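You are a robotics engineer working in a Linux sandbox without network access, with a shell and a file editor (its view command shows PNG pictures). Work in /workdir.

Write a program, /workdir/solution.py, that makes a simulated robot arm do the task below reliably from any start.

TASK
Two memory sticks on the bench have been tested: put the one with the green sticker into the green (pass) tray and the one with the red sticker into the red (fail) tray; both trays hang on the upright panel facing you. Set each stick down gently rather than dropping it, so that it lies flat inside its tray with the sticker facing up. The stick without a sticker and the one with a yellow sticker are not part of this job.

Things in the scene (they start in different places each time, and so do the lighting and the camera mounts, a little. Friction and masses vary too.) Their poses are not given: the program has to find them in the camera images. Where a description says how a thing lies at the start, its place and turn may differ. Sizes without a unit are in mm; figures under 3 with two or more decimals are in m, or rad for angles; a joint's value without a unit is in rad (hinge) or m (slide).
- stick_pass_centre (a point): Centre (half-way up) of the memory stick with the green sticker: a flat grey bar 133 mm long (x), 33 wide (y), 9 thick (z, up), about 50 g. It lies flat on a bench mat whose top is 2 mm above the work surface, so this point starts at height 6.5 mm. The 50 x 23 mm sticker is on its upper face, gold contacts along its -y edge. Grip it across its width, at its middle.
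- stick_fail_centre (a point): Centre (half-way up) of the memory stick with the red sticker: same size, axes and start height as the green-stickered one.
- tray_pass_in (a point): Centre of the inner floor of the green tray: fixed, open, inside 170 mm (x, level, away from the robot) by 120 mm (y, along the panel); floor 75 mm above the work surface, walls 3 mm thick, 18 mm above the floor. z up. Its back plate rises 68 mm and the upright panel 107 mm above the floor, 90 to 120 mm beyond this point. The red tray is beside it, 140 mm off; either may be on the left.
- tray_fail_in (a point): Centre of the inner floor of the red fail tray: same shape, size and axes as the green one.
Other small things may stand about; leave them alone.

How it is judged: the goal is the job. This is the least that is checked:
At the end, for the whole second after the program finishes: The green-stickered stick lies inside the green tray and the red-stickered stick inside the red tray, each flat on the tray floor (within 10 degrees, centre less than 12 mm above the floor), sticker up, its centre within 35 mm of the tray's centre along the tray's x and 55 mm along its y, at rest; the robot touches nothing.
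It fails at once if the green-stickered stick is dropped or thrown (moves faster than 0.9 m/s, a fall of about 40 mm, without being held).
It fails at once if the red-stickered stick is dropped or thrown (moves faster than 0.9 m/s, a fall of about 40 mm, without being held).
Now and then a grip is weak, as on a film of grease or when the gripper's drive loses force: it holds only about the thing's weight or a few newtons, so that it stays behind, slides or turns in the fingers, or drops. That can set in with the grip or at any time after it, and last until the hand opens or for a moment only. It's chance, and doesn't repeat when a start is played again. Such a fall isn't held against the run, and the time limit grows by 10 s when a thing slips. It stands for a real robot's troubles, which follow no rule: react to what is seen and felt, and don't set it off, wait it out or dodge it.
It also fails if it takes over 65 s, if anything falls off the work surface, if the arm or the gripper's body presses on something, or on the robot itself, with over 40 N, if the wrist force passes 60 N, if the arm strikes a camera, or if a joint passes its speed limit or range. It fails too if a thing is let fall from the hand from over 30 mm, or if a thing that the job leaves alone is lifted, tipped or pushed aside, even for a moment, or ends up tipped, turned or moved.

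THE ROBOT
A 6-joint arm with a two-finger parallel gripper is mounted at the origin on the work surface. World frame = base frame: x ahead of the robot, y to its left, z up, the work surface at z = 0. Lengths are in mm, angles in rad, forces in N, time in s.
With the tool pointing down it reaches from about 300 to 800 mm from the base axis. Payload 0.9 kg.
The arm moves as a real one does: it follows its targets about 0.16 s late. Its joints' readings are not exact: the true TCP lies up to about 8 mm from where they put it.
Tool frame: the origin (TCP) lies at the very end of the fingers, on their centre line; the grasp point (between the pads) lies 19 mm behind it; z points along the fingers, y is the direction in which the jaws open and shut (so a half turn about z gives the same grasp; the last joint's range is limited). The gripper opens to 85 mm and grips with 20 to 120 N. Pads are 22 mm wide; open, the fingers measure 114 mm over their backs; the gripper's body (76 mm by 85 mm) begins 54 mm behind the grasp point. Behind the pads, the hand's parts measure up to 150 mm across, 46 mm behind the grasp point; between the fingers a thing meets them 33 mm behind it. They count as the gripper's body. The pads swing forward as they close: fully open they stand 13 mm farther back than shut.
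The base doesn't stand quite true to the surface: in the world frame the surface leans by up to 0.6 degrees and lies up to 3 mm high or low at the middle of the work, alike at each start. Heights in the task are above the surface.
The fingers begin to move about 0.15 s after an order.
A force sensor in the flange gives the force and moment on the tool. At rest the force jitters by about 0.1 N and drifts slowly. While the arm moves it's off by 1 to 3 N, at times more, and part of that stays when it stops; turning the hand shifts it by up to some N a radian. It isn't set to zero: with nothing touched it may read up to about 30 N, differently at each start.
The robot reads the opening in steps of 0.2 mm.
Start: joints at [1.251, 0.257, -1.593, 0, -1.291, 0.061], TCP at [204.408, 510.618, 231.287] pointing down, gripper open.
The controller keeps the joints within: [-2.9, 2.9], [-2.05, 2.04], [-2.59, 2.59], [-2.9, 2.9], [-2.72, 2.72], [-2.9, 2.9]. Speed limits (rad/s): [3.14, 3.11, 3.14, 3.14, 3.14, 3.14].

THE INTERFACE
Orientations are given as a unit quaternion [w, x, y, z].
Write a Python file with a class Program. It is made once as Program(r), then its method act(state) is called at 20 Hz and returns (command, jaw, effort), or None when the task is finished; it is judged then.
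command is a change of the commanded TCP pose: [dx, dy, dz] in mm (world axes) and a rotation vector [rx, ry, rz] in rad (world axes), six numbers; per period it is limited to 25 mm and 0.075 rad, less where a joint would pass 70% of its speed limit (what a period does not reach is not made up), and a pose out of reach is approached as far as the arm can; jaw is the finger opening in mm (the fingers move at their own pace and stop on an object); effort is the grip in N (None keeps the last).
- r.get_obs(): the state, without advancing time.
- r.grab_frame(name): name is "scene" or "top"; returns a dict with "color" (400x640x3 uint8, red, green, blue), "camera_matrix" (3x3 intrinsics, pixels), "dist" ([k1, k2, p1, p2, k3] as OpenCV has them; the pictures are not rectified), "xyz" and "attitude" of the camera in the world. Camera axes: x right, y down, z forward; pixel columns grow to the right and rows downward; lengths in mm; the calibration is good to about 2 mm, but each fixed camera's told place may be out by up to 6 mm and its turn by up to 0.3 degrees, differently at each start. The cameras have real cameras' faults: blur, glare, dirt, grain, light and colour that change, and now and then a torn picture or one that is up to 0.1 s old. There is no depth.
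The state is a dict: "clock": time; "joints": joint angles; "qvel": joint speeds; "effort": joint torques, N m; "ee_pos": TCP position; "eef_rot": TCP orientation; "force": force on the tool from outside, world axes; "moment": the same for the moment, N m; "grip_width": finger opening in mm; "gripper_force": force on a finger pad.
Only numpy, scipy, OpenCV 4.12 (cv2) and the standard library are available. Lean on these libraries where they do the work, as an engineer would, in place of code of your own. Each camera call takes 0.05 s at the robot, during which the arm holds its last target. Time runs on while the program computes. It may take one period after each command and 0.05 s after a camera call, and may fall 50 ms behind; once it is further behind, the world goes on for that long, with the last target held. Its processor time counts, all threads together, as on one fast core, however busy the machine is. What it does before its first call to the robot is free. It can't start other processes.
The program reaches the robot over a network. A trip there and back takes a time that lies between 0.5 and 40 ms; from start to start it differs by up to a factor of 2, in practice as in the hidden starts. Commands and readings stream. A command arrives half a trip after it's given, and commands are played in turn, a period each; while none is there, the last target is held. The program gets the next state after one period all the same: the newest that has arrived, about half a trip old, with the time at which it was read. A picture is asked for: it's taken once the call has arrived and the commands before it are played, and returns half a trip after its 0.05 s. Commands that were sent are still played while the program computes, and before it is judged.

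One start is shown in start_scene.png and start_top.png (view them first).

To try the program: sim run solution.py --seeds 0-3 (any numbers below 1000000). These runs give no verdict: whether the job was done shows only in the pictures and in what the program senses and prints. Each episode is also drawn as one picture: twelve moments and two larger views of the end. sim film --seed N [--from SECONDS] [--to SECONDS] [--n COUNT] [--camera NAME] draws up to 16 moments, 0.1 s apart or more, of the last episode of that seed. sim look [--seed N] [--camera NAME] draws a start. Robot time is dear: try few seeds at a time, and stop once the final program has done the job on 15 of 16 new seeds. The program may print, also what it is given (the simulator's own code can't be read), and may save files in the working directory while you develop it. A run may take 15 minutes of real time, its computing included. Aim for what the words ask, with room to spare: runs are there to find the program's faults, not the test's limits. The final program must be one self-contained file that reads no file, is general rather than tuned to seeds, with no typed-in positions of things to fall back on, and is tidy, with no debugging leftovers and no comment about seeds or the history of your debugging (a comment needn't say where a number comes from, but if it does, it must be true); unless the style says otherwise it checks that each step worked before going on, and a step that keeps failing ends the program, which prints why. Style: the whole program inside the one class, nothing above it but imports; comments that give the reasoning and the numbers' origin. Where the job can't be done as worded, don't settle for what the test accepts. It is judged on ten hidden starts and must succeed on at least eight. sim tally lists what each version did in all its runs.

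View /workdir/start_scene.png

View /workdir/start_top.png

```bash
cd /workdir; ls -la; sim --help; sim run --help; sim look --help; sim film --help; nproc; python3 -V
```

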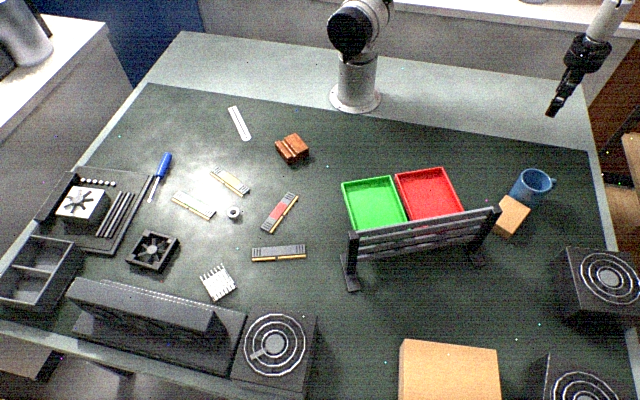

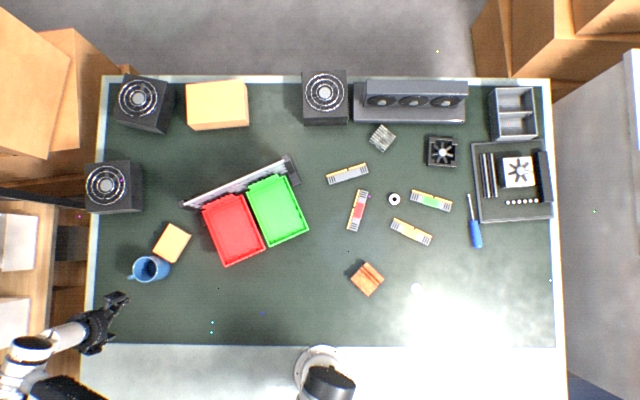

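```text
total 900
drwxr-xr-x  3 agent agent   4096 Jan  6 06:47 .
drwxr-xr-x 23 root  root    4096 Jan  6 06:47 ..
drwxr-xr-x  2 agent agent   4096 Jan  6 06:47 pics
-rw-r--r--  1 agent agent 545721 Jan  1  1970 start_scene.png
-rw-r--r--  1 agent agent 358057 Jan  1  1970 start_top.png
usage: sim [-h] {run,look,film,tally} ...

positional arguments:
  {run,look,film,tally}

options:
  -h, --help            show this help message and exit
usage: sim run [-h] [--seeds SEEDS] [--film] program

positional arguments:
  program

options:
  -h, --help     show this help message and exit
  --seeds SEEDS
  --film
usage: sim look [-h] [--seed SEED] [--camera CAMERA]

options:
  -h, --help       show this help message and exit
  --seed SEED
  --camera CAMERA
usage: sim film [-h] [--seed SEED] [--from START] [--to STOP] [--n N]
                [--camera CAMERA]

options:
  -h, --help       show this help message and exit
  --seed SEED
  --from START
  --to STOP
  --n N
  --camera CAMERA
4
Python 3.13.15
```

```bash
cd /workdir; mkdir -p data; cat > grab.py <<'E'
import numpy as np, pickle, time
class Program:
    def __init__(s,r):
        s.r=r
        o=r.get_obs(); print(o)
        fr={'top':[], 'scene':[]}
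        for i in range(6):
            for n in fr: fr[n].append(r.grab_frame(n))
        for n in fr: print(n,{k:v for k,v in fr[n][0].items() if k!='color'})
        print(r.get_obs()['clock'])
        import os
        k=len(os.listdir('data'))
        pickle.dump((o,fr),open('data/d%03d.pkl'%k,'wb'))
    def act(s,st): return None
E
sim run grab.py --seeds 0-1; ls -la data pics; sim look --seed 2 --camera top; sim tally
```

```text
seed 0: ran (2.24 s)
  peaks (forces smoothed over 0.04 s; joint_speed as a share of its limit): {'wrist_N': 0.07, 'joint_speed': 0.0}
  printed:
    {'clock': 0.0, 'joints': array([ 1.25058348e+00,  2.57646601e-01, -1.59391146e+00,  7.75403336e-05,
           -1.29109880e+00,  6.05439557e-02]), 'qvel': array([ 0.00043726, -0.00038098, -0.00074144, -0.00056183, -0.00131675,
           -0.0001854 ]), 'effort': array([-1.81056566e-01, -2.06633902e+01,  1.67096023e+01, -5.88344110e-01,
           -1.05900490e-02,  4.37767740e-03]), 'ee_pos': array([204.30485797, 510.35164213, 230.76677959]), 'eef_rot': array([ 2.94840430e-04,  8.28143313e-01,  5.60516162e-01, -4.44515042e-04]), 'force': array([  4.29219368,   7.92228255, -13.24894323]), 'moment': array([ 0.19433299, -0.25131067, -0.08681095]), 'gripper_force': 0.0, 'grip_width': 85.466}
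    top {'camera_matrix': array([[391.97,   0.  , 324.31],
           [  0.  , 391.51, 203.04],
           [  0.  ,   0.  ,   1.  ]]), 'dist': array([-5.293e-02,  5.821e-02,  7.000e-05,  2.400e-04, -1.911e-02]), 'xyz': array([ 395.6619401 ,   -3.1186531 , 1230.65826216]), 'attitude': array([ 0.03779369, -0.70350299,  0.70852753, -0.04054524])}
    scene {'camera_matrix': array([[392.7 ,   0.  , 324.58],
           [  0.  , 392.06, 202.39],
           [  0.  ,   0.  ,   1.  ]]), 'dist': array([-5.397e-02,  6.045e-02, -7.000e-05,  4.300e-04, -1.970e-02]), 'xyz': array([1027.9374374 ,  145.07015397,  884.48712299]), 'attitude': array([-0.17608083,  0.57880137,  0.76355024, -0.22577764])}
    0.9333
seed 1: ran (2.36 s)
  peaks (forces smoothed over 0.04 s; joint_speed as a share of its limit): {'wrist_N': 0.07, 'joint_speed': 0.0}
  printed:
    {'clock': 0.0, 'joints': array([ 1.25060966e+00,  2.57670591e-01, -1.59394797e+00,  5.14837185e-05,
           -1.29109141e+00,  6.06131960e-02]), 'qvel': array([-0.00024759,  0.0001018 , -0.00059537, -0.00019087,  0.00058898,
            0.00067873]), 'effort': array([-1.78674984e-01, -2.06777916e+01,  1.67150379e+01, -5.86713134e-01,
            1.54596260e-03,  1.02119018e-02]), 'ee_pos': array([204.29432541, 510.34101923, 230.73854225]), 'eef_rot': array([ 3.20972847e-04,  8.28153351e-01,  5.60501306e-01, -4.57914329e-04]), 'force': array([ 1.08933046, -7.78591333, -3.42271575]), 'moment': array([-0.08088776,  0.03290302, -0.09307613]), 'gripper_force': 0.0, 'grip_width': 85.466}
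    top {'camera_matrix': array([[391.97,   0.  , 324.31],
           [  0.  , 391.51, 203.04],
           [  0.  ,   0.  ,   1.  ]]), 'dist': array([-5.293e-02,  5.821e-02,  7.000e-05,  2.400e-04, -1.911e-02]), 'xyz': array([ 377.46641403,    7.16911518, 1252.52143426]), 'attitude': array([ 0.04176657, -0.69861506,  0.71302684, -0.04225259])}
    scene {'camera_matrix': array([[392.7 ,   0.  , 324.58],
           [  0.  , 392.06, 202.39],
           [  0.  ,   0.  ,   1.  ]]), 'dist': array([-5.397e-02,  6.045e-02, -7.000e-05,  4.300e-04, -1.970e-02]), 'xyz': array([1030.80247945,  121.34264614,  847.68022468]), 'attitude': array([-0.18587197,  0.59975028,  0.74465277, -0.22637018])}
    1.0417
2 run
data:
total 18024
drwxr-xr-x 2 agent agent    4096 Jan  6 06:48 .
drwxr-xr-x 4 agent agent    4096 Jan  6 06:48 ..
-rw-r--r-- 1 agent agent 9221031 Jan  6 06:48 d000.pkl
-rw-r--r-- 1 agent agent 9221031 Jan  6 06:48 d001.pkl

pics:
total 8
drwxr-xr-x 2 agent agent 4096 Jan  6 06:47 .
drwxr-xr-x 4 agent agent 4096 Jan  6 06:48 ..
picture: /workdir/pics/look_1.png
version 1, grab.py: 2 runs, on seeds 0-1; peak wrist force 0 N, highest fall 0 mm, largest shift of a thing to be left alone 0 mm
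The program as it stands hasn't run.
```

```bash
cd /workdir; sed -i 's/range(6)/range(4)/; /print(/d' grab.py; sed -i 's/^        o=r.get_obs().*//; s/^        s.r=r/        o=r.get_obs()/' grab.py; cat grab.py; sim run grab.py --seeds 2-15 | tail -5; cat > mont.py <<'E'
import pickle,glob,numpy as np,cv2
fs=sorted(glob.glob('data/d*.pkl'))
for n in ['top','scene']:
  for j in range(0,len(fs),8):
    ims=[]
    for f in fs[j:j+8]:
        o,fr=pickle.load(open(f,'rb'))
        im=np.median([x['color'] for x in fr[n]],0).astype(np.uint8)
        ims.append(im[:,:,::-1])
    while len(ims)<9: ims.append(ims[0]*0)
    cv2.imwrite(f'pics/m_{n}{j//8}.png',np.vstack([np.hstack(ims[i:i+3]) for i in (0,3,6)]))
E
python3 mont.py; ls data
```

View /workdir/pics/m_top0.png

View /workdir/pics/m_scene0.png

View /workdir/pics/m_top1.png

View /workdir/pics/m_scene1.png

```text
import numpy as np, pickle, time
class Program:
    def __init__(s,r):
        o=r.get_obs()
        fr={'top':[], 'scene':[]}
        for i in range(4):
            for n in fr: fr[n].append(r.grab_frame(n))
        import os
        k=len(os.listdir('data'))
        pickle.dump((o,fr),open('data/d%03d.pkl'%k,'wb'))
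    def act(s,st): return None
seed 14: ran (2.01 s)
  peaks (forces smoothed over 0.04 s; joint_speed as a share of its limit): {'wrist_N': 0.07, 'joint_speed': 0.0}
seed 15: ran (1.92 s)
  peaks (forces smoothed over 0.04 s; joint_speed as a share of its limit): {'wrist_N': 0.07, 'joint_speed': 0.0}
14 run
d000.pkl
d001.pkl
d002.pkl
d003.pkl
d004.pkl
d005.pkl
d006.pkl
d007.pkl
d008.pkl
d009.pkl
d010.pkl
d011.pkl
d012.pkl
d013.pkl
d014.pkl
d015.pkl
```

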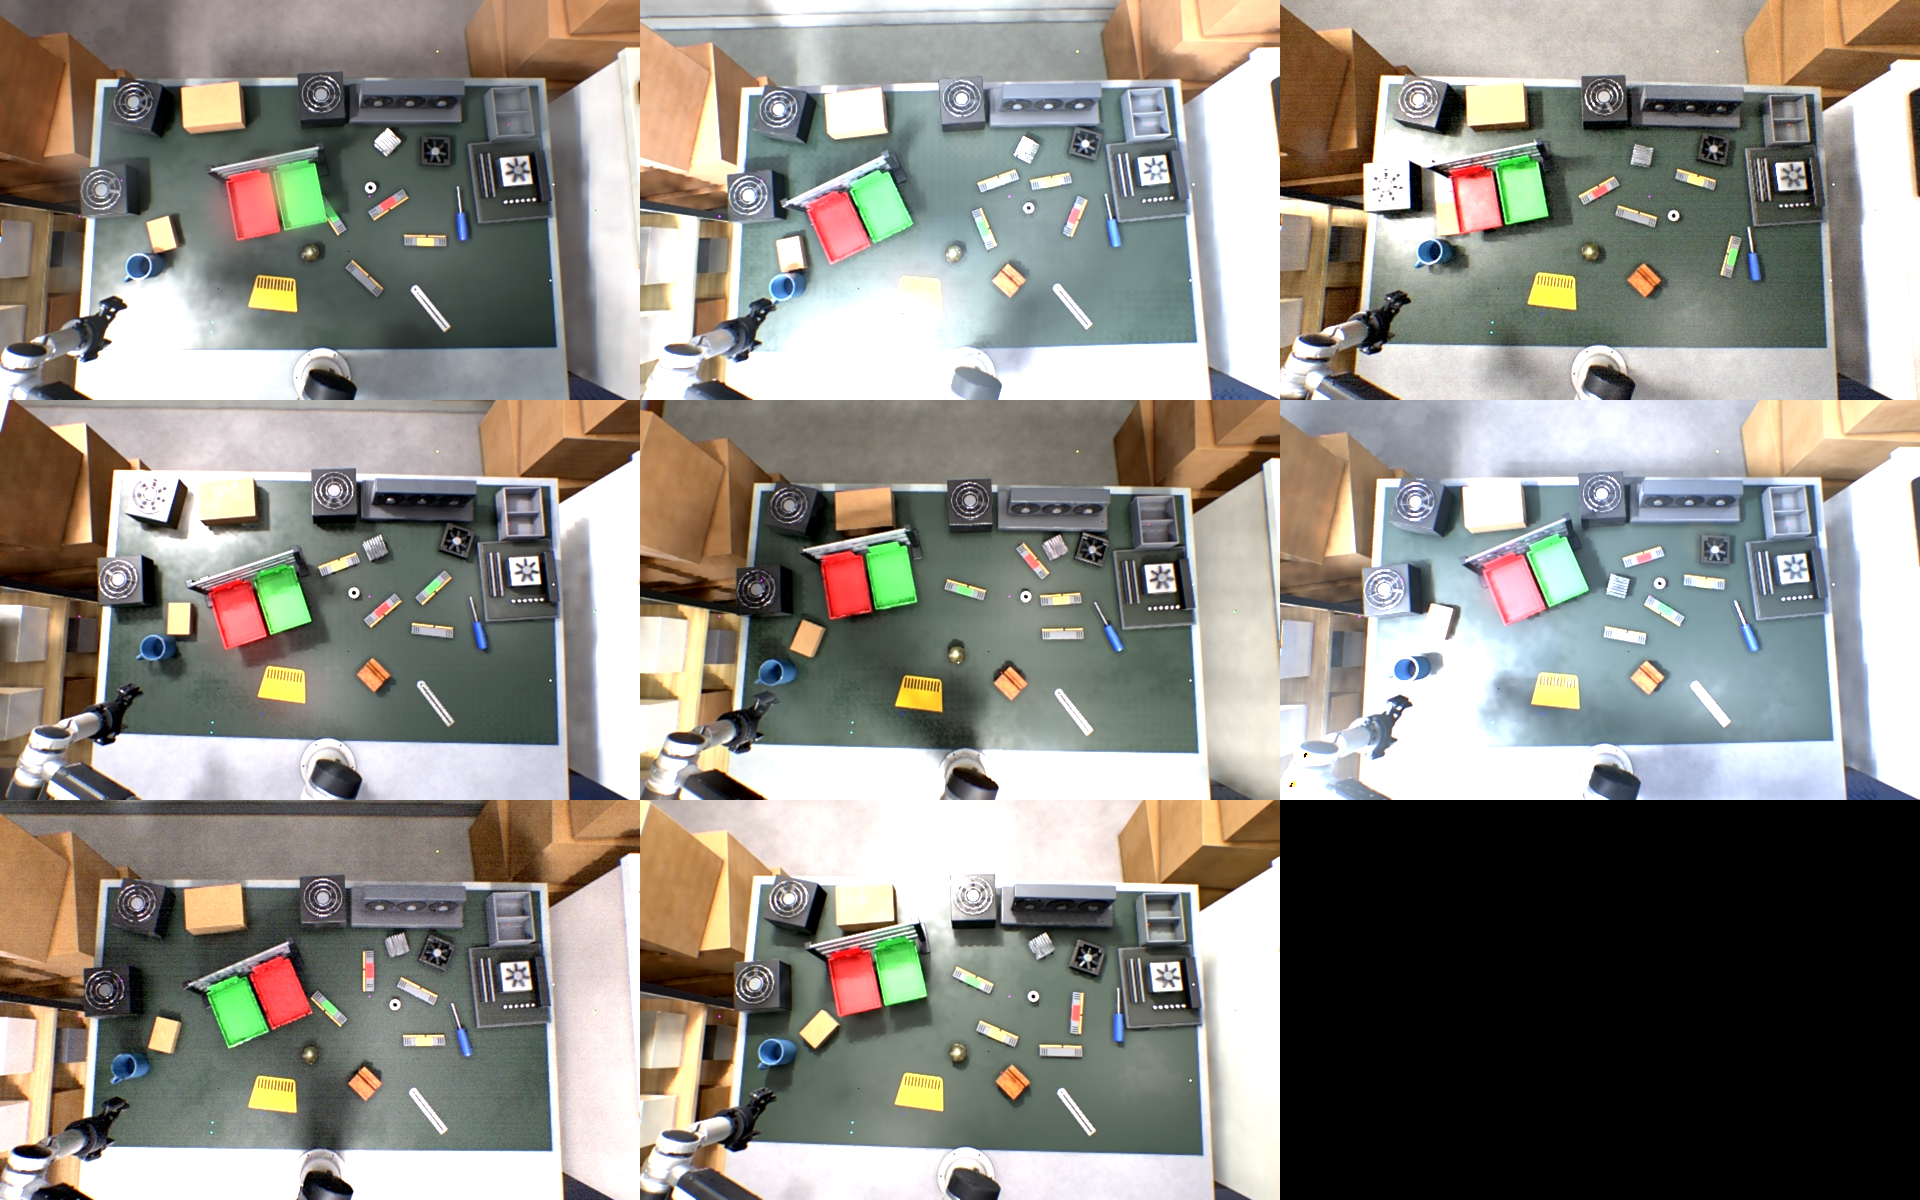

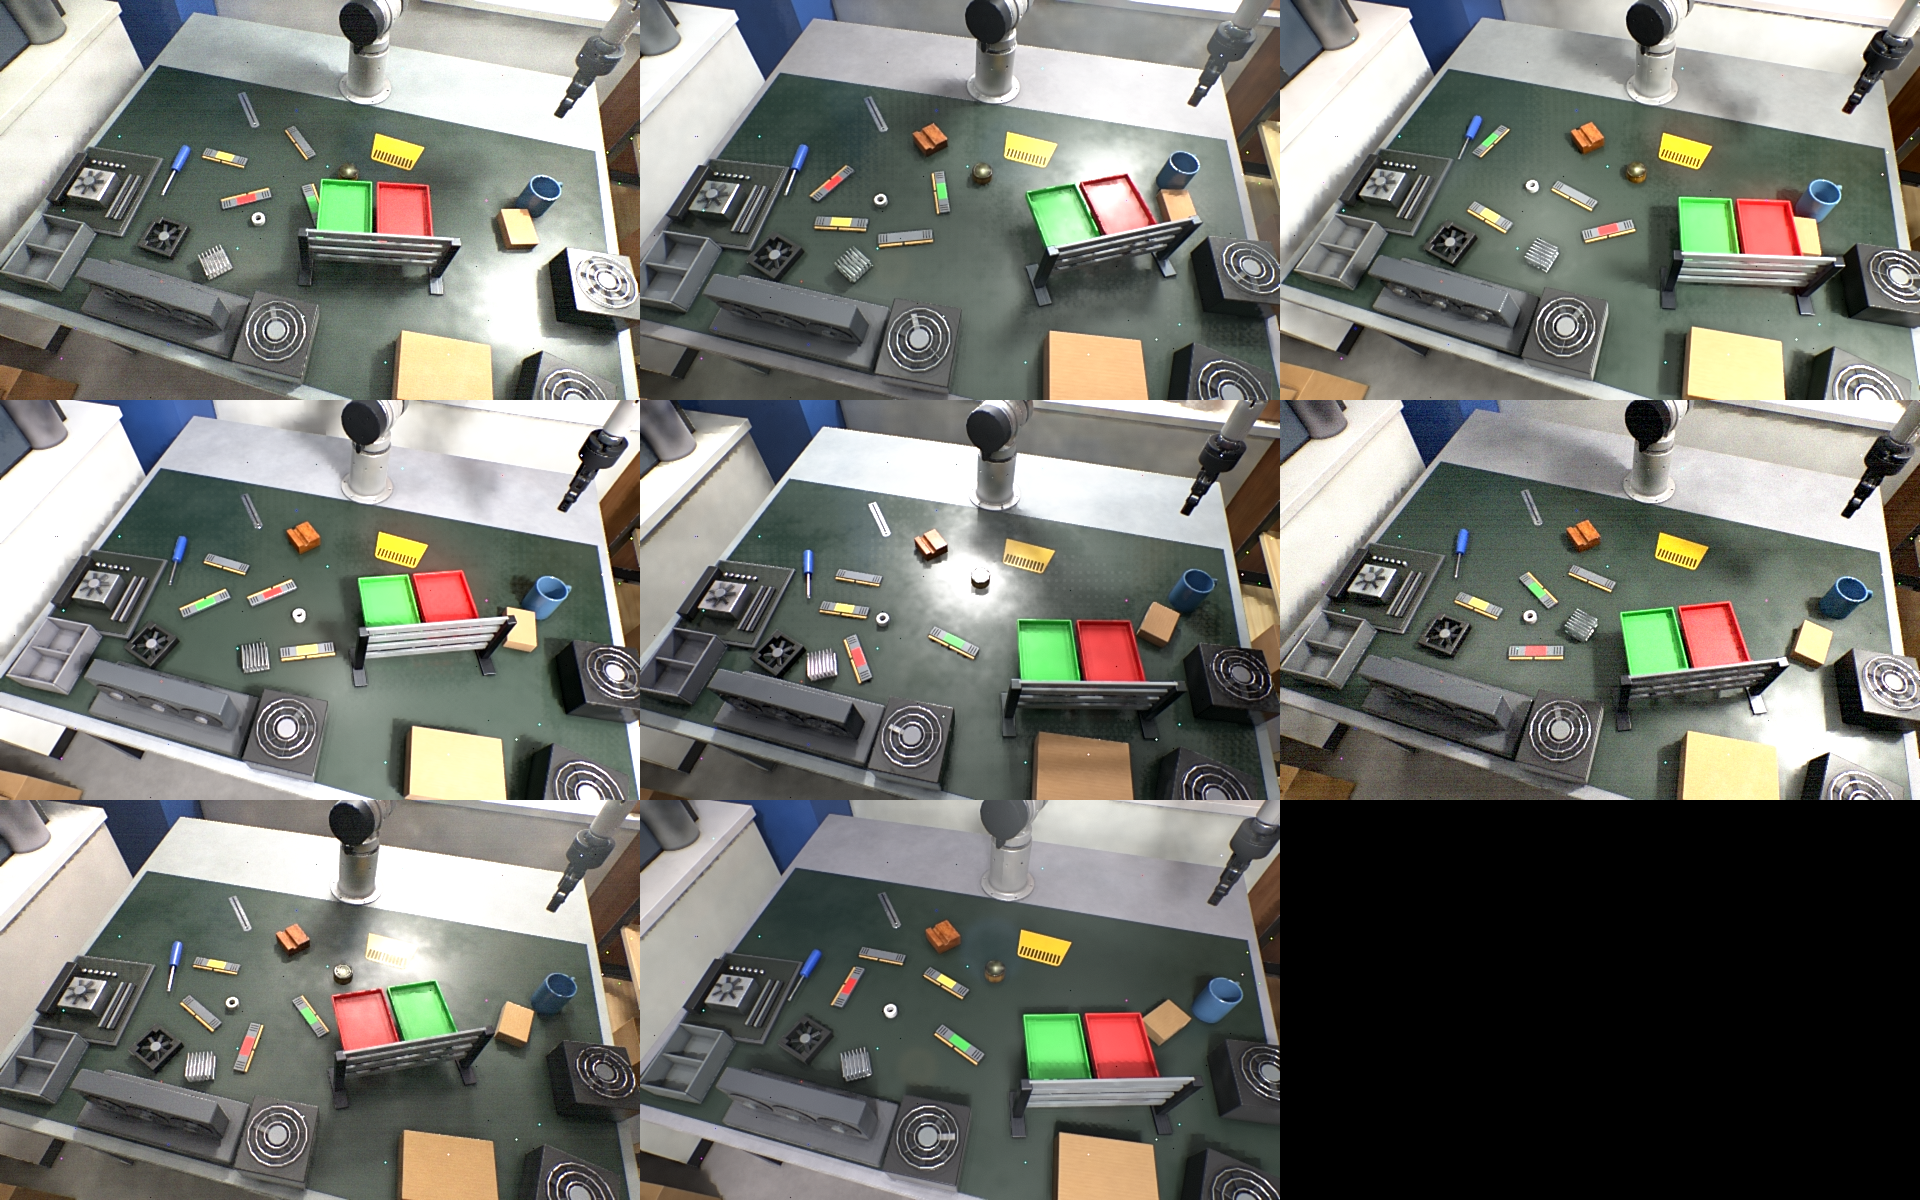

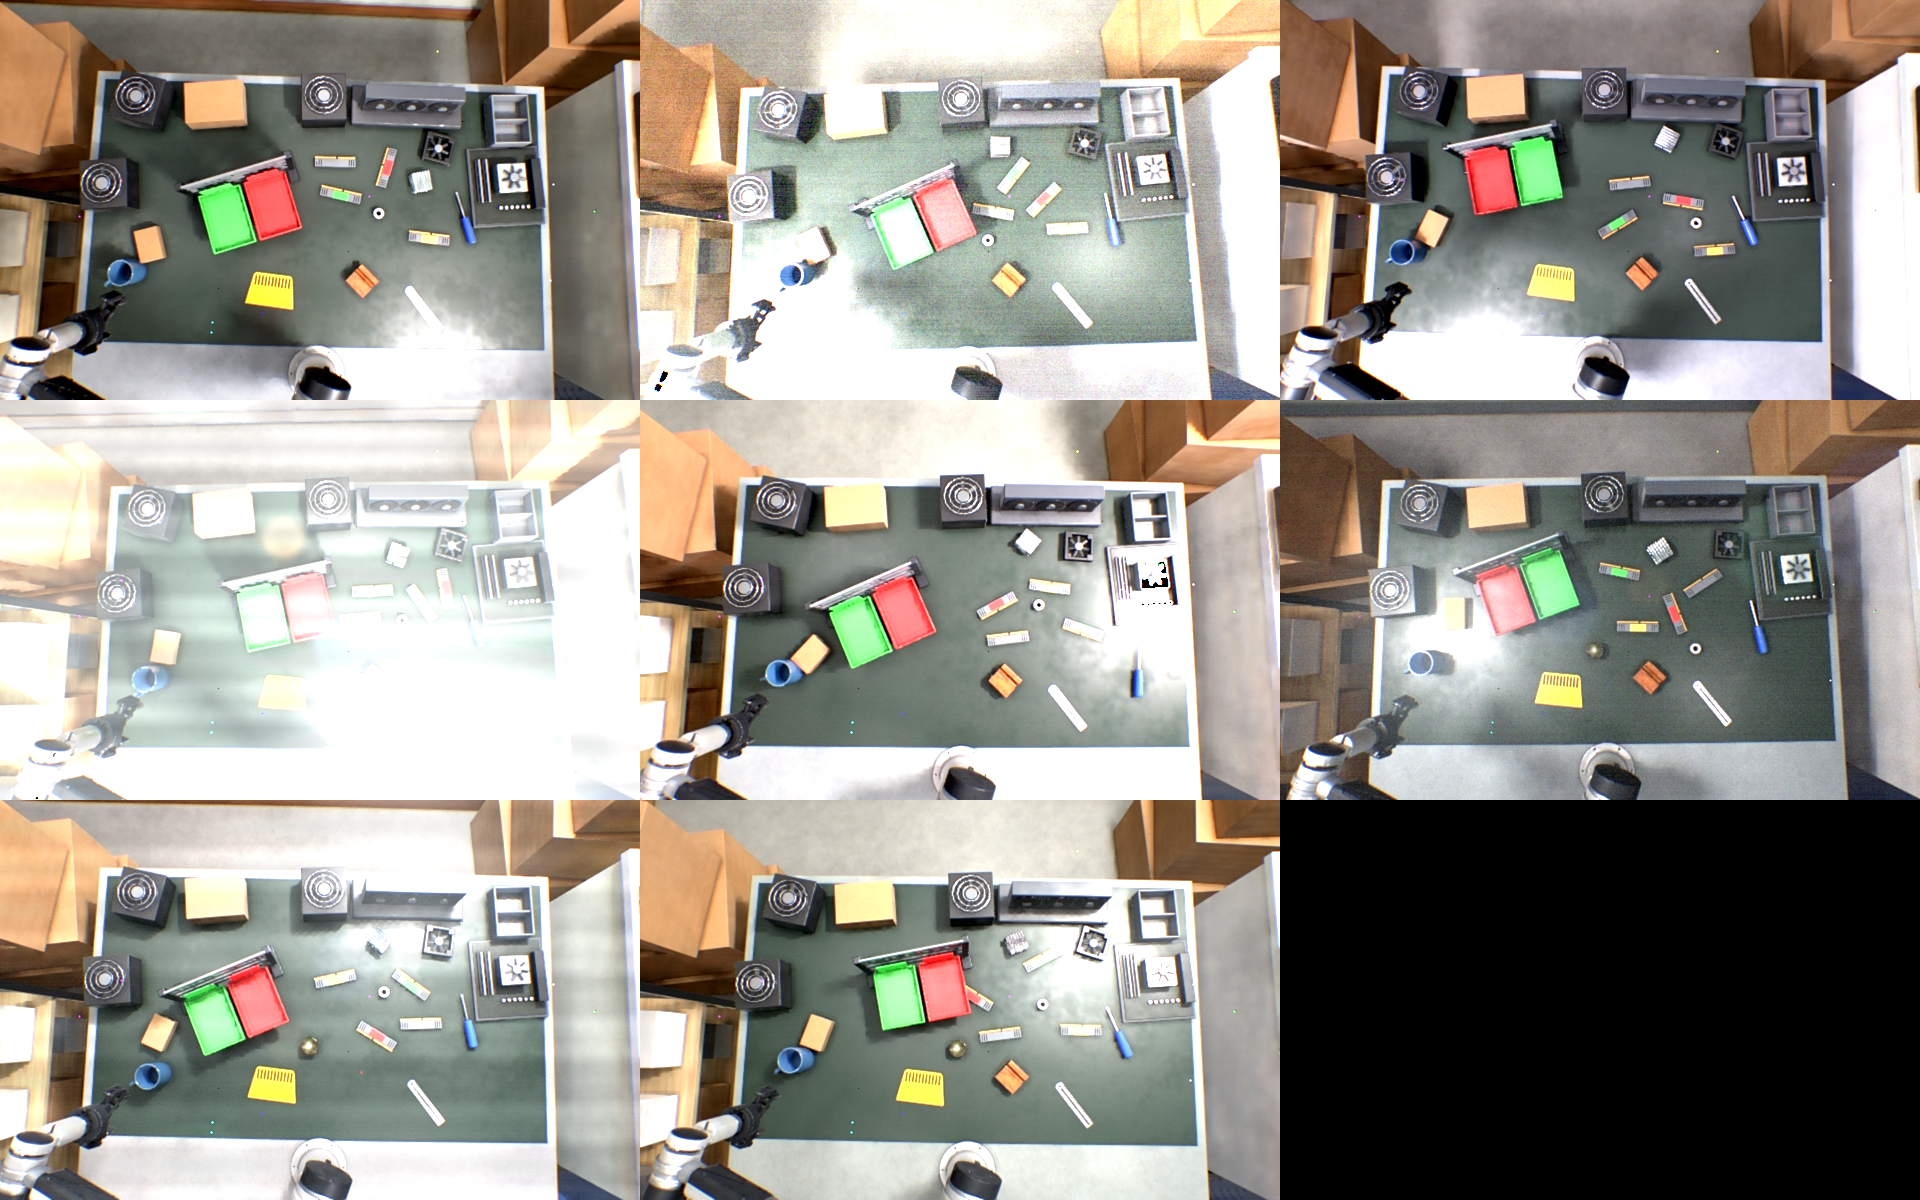

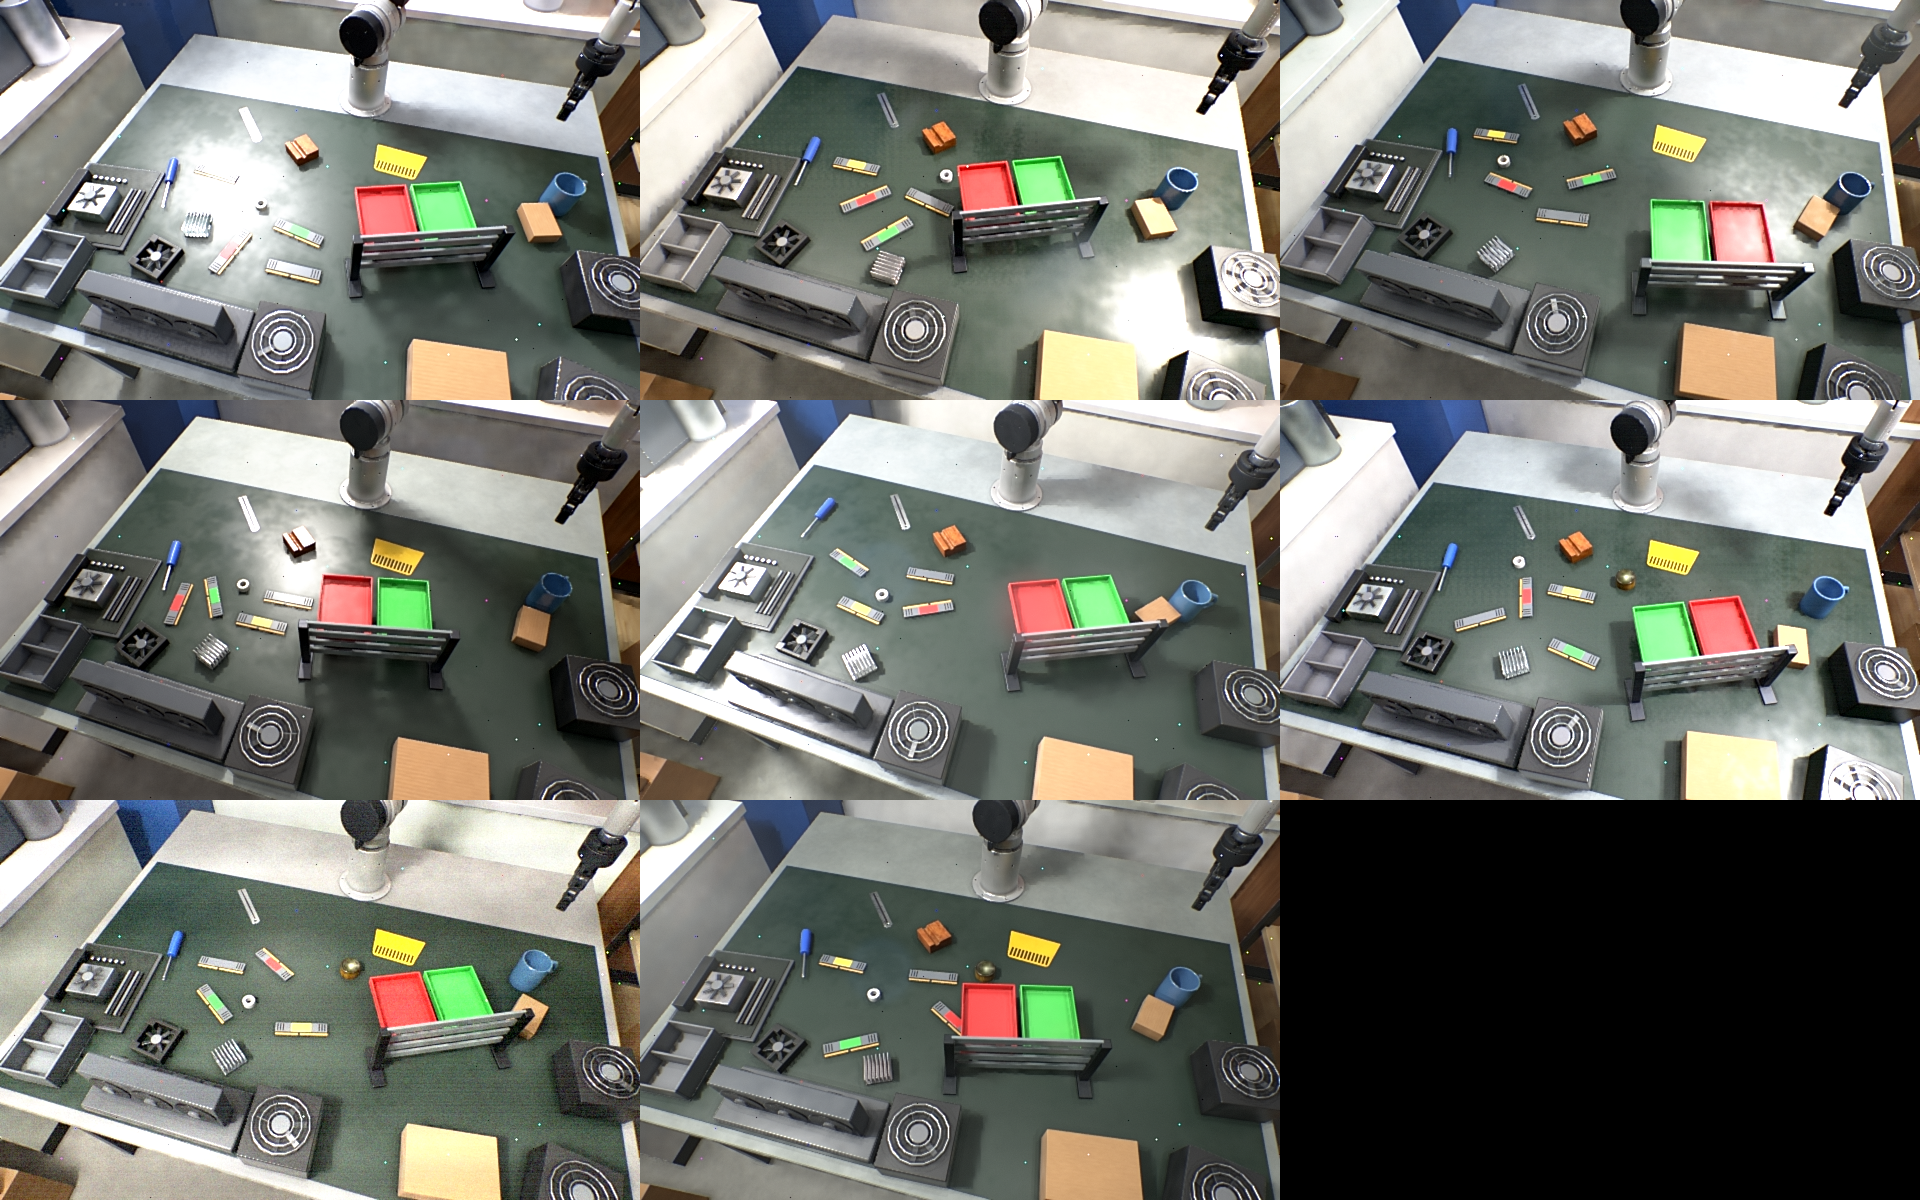

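```bash
cd /workdir; cat > u.py <<'E'
import pickle,glob,numpy as np,cv2
from scipy.spatial.transform import Rotation as Rot
def load(k):
    o,fr=pickle.load(open('data/d%03d.pkl'%k,'rb')); return fr
def cam(frs):
    f=dict(frs[0]); f['color']=np.median([x['color'] for x in frs],0).astype(np.uint8); return f
def proj(f,P):
    R=Rot.from_quat(f['attitude'],scalar_first=True).as_matrix()
    Q=(P.reshape(-1,3)-f['xyz'])@R
    x,y=Q[:,0]/Q[:,2],Q[:,1]/Q[:,2]; r=x*x+y*y; k1,k2,p1,p2,k3=f['dist']
    s=1+r*(k1+r*(k2+r*k3)); K=f['camera_matrix']
    u=x*s+2*p1*x*y+p2*(r+2*x*x); v=y*s+p1*(r+2*y*y)+2*p2*x*y
    return np.stack([u*K[0,0]+K[0,2],v*K[1,1]+K[1,2]],-1).reshape(P.shape[:-1]+(2,)).astype(np.float32)
def ortho(f,z,x0=200,x1=760,y0=-500,y1=420,s=1.):
    X,Y=np.meshgrid(np.arange(x1,x0,-s),np.arange(y1,y0,-s),indexing='ij')
    m=proj(f,np.stack([X,Y,X*0+z],-1))
    return cv2.remap(f['color'],m,None,cv2.INTER_CUBIC)
E
python3 -c "
from u import *
rows=[]
for k in (0,15,11):
    fr=load(k); rows.append(np.hstack([ortho(cam(fr[n]),11) for n in ('top','scene')]))
cv2.imwrite('pics/a.png',np.vstack(rows)[:,:,::-1])
rows=[]
for k in (2,6,4):
    fr=load(k); rows.append(np.hstack([ortho(cam(fr[n]),93) for n in ('top','scene')]))
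cv2.imwrite('pics/b.png',np.vstack(rows)[:,:,::-1])
"
```

View /workdir/pics/a.png

View /workdir/pics/b.png

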